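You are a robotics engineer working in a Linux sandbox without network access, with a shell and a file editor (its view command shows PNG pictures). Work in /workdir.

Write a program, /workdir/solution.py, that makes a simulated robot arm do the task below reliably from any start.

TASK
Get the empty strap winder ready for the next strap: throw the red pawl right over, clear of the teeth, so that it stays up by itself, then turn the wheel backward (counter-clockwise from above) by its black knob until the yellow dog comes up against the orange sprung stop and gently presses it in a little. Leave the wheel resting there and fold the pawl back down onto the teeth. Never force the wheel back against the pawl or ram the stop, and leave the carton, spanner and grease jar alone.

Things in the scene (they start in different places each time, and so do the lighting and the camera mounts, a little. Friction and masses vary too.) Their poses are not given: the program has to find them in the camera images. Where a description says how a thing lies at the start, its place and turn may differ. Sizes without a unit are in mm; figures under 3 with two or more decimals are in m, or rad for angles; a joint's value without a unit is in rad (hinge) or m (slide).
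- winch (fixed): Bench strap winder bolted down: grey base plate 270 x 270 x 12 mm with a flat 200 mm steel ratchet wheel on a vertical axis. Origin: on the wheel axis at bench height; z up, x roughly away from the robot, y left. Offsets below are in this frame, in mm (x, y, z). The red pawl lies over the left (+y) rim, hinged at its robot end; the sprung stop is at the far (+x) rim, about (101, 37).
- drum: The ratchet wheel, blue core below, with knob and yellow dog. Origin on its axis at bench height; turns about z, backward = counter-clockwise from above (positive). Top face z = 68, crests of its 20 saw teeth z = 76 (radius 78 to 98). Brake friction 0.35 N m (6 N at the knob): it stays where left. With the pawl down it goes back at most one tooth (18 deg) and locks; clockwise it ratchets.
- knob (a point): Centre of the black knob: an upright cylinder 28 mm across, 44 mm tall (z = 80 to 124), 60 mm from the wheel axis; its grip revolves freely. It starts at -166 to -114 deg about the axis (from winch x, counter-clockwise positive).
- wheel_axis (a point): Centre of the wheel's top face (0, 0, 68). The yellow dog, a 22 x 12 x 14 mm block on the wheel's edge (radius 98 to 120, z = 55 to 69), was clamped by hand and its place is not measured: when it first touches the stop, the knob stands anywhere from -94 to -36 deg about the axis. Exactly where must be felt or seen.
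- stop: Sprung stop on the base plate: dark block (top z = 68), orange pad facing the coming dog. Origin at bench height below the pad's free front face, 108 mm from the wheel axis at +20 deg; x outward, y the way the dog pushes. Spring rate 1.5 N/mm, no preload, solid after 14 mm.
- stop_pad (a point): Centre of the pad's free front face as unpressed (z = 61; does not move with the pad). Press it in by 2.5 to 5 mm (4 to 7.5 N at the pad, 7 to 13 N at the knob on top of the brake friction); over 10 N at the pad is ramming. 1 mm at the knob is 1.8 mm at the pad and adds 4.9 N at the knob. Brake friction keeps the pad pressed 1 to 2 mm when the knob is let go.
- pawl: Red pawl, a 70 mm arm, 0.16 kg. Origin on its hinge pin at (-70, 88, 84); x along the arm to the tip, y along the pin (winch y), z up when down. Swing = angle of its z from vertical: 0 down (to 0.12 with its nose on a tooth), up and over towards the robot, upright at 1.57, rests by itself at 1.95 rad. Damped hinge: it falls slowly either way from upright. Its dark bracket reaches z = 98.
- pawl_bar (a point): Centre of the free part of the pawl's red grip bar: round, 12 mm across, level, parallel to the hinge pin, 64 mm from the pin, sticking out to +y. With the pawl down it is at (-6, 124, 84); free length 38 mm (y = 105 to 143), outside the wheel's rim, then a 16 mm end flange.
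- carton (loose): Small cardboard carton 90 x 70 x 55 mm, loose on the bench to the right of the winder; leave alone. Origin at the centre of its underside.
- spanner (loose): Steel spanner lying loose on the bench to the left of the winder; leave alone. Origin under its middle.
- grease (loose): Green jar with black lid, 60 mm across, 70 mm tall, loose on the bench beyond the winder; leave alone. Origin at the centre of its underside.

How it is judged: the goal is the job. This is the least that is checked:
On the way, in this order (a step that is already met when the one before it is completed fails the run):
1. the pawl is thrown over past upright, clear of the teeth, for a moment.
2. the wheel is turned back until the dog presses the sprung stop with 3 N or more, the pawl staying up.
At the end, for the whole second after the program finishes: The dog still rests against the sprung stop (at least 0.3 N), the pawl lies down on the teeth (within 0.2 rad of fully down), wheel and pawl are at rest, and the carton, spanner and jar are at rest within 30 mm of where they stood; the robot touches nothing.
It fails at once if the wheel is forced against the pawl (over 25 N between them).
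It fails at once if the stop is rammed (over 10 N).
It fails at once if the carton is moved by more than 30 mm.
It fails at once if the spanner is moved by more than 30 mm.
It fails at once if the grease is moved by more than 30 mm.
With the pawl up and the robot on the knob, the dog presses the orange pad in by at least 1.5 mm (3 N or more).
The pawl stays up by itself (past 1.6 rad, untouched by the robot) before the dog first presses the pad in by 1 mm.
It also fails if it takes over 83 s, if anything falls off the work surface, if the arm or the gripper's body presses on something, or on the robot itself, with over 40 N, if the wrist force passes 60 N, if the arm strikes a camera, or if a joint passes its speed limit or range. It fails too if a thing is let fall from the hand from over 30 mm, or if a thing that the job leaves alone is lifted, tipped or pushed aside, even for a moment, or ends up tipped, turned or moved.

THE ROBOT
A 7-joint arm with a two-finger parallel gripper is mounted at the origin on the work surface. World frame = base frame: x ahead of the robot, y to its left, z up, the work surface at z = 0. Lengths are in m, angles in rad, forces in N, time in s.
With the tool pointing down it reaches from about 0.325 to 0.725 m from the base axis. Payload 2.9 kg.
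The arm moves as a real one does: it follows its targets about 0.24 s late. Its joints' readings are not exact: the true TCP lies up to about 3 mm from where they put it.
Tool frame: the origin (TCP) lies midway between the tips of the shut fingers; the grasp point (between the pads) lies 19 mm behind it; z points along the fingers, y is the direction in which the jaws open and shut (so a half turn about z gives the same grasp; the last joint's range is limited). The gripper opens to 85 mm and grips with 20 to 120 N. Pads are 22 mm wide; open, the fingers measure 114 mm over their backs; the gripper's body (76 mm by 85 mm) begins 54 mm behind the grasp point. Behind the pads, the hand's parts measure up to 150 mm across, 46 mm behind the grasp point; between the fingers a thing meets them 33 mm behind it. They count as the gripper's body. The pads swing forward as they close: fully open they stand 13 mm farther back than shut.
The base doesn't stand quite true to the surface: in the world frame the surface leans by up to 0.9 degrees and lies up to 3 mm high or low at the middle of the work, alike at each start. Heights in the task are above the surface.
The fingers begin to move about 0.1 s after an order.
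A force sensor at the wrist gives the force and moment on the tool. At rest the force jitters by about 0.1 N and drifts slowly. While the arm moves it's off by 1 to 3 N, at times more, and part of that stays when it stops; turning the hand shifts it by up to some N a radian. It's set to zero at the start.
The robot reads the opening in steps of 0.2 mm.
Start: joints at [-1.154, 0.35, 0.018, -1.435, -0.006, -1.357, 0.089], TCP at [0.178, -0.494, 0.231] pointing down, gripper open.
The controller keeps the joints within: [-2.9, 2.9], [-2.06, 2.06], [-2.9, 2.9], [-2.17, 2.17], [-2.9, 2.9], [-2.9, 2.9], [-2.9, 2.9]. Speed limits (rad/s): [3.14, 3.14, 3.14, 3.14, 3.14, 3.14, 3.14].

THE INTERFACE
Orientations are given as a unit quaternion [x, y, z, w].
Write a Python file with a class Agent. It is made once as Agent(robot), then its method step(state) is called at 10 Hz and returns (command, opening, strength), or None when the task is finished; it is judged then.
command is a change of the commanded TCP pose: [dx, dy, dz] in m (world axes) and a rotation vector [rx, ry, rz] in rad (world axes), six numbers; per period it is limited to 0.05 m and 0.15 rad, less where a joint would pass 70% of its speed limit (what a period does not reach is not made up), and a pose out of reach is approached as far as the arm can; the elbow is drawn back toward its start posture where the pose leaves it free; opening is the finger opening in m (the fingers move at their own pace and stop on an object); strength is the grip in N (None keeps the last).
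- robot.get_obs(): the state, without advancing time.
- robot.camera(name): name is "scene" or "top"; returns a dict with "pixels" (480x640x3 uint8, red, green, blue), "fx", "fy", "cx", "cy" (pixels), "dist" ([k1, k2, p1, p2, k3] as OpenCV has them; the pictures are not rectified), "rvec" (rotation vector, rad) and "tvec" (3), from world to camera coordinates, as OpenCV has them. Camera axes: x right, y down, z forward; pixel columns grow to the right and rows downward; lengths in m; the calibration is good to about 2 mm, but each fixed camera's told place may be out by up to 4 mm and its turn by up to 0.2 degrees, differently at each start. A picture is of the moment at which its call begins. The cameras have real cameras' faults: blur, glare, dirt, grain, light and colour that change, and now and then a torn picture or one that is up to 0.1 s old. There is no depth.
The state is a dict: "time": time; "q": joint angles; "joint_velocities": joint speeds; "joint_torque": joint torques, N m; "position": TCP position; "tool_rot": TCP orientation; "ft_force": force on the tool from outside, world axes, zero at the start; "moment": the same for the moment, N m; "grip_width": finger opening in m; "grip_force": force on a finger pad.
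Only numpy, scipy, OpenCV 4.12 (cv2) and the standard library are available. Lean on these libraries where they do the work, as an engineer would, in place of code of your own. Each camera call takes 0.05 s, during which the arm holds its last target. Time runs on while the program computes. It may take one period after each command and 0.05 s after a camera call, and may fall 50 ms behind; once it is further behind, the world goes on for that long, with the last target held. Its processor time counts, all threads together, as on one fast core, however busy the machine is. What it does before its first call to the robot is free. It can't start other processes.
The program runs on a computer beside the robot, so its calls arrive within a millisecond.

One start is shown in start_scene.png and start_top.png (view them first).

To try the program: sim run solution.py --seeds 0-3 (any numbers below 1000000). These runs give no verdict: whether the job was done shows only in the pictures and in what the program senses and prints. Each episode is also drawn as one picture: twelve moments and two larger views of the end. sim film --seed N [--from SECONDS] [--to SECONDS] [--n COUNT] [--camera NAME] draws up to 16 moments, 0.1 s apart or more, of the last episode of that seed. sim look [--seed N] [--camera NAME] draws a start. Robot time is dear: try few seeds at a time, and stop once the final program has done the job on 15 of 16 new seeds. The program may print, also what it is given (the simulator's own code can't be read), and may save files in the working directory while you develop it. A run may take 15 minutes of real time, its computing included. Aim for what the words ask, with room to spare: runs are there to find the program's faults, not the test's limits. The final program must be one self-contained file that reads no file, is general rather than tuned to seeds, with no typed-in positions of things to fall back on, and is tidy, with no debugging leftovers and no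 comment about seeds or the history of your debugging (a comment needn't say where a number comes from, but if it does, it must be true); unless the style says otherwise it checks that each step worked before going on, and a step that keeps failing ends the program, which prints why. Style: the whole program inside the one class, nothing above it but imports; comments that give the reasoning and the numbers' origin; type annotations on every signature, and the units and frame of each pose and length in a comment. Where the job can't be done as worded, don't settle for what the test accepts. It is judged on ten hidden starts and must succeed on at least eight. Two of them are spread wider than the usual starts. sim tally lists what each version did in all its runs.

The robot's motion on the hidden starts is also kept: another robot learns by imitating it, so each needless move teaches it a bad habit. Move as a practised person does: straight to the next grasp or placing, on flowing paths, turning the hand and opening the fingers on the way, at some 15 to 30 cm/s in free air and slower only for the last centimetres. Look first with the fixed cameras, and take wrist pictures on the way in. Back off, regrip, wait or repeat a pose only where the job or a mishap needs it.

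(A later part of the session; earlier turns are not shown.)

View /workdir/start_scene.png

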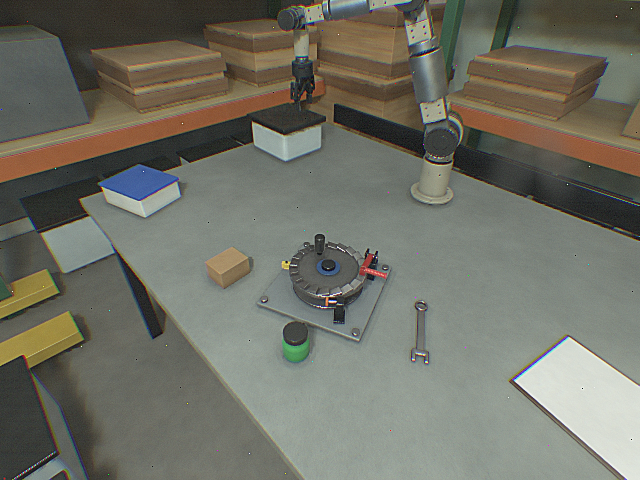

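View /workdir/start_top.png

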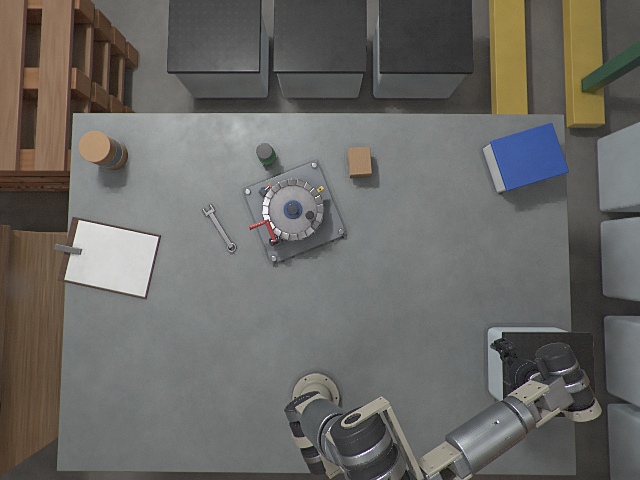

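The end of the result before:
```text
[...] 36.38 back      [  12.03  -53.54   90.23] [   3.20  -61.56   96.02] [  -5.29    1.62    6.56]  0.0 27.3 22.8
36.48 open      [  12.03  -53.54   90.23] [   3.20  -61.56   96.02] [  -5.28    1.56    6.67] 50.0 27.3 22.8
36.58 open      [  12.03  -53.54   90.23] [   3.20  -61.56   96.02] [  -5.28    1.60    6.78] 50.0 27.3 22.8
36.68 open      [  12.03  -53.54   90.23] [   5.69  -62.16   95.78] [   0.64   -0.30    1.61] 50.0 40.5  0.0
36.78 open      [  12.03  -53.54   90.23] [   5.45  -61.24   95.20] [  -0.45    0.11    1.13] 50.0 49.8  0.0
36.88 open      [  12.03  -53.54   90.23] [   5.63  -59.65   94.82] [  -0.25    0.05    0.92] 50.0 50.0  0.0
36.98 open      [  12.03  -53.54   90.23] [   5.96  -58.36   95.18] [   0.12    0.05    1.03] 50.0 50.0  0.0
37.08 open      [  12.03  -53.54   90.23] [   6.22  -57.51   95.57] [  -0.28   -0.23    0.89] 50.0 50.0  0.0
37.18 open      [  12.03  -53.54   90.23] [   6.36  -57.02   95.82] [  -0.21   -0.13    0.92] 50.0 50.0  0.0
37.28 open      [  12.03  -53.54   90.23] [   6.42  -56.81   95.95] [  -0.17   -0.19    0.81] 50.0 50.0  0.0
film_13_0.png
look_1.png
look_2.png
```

View /workdir/pics/film_13_0.png

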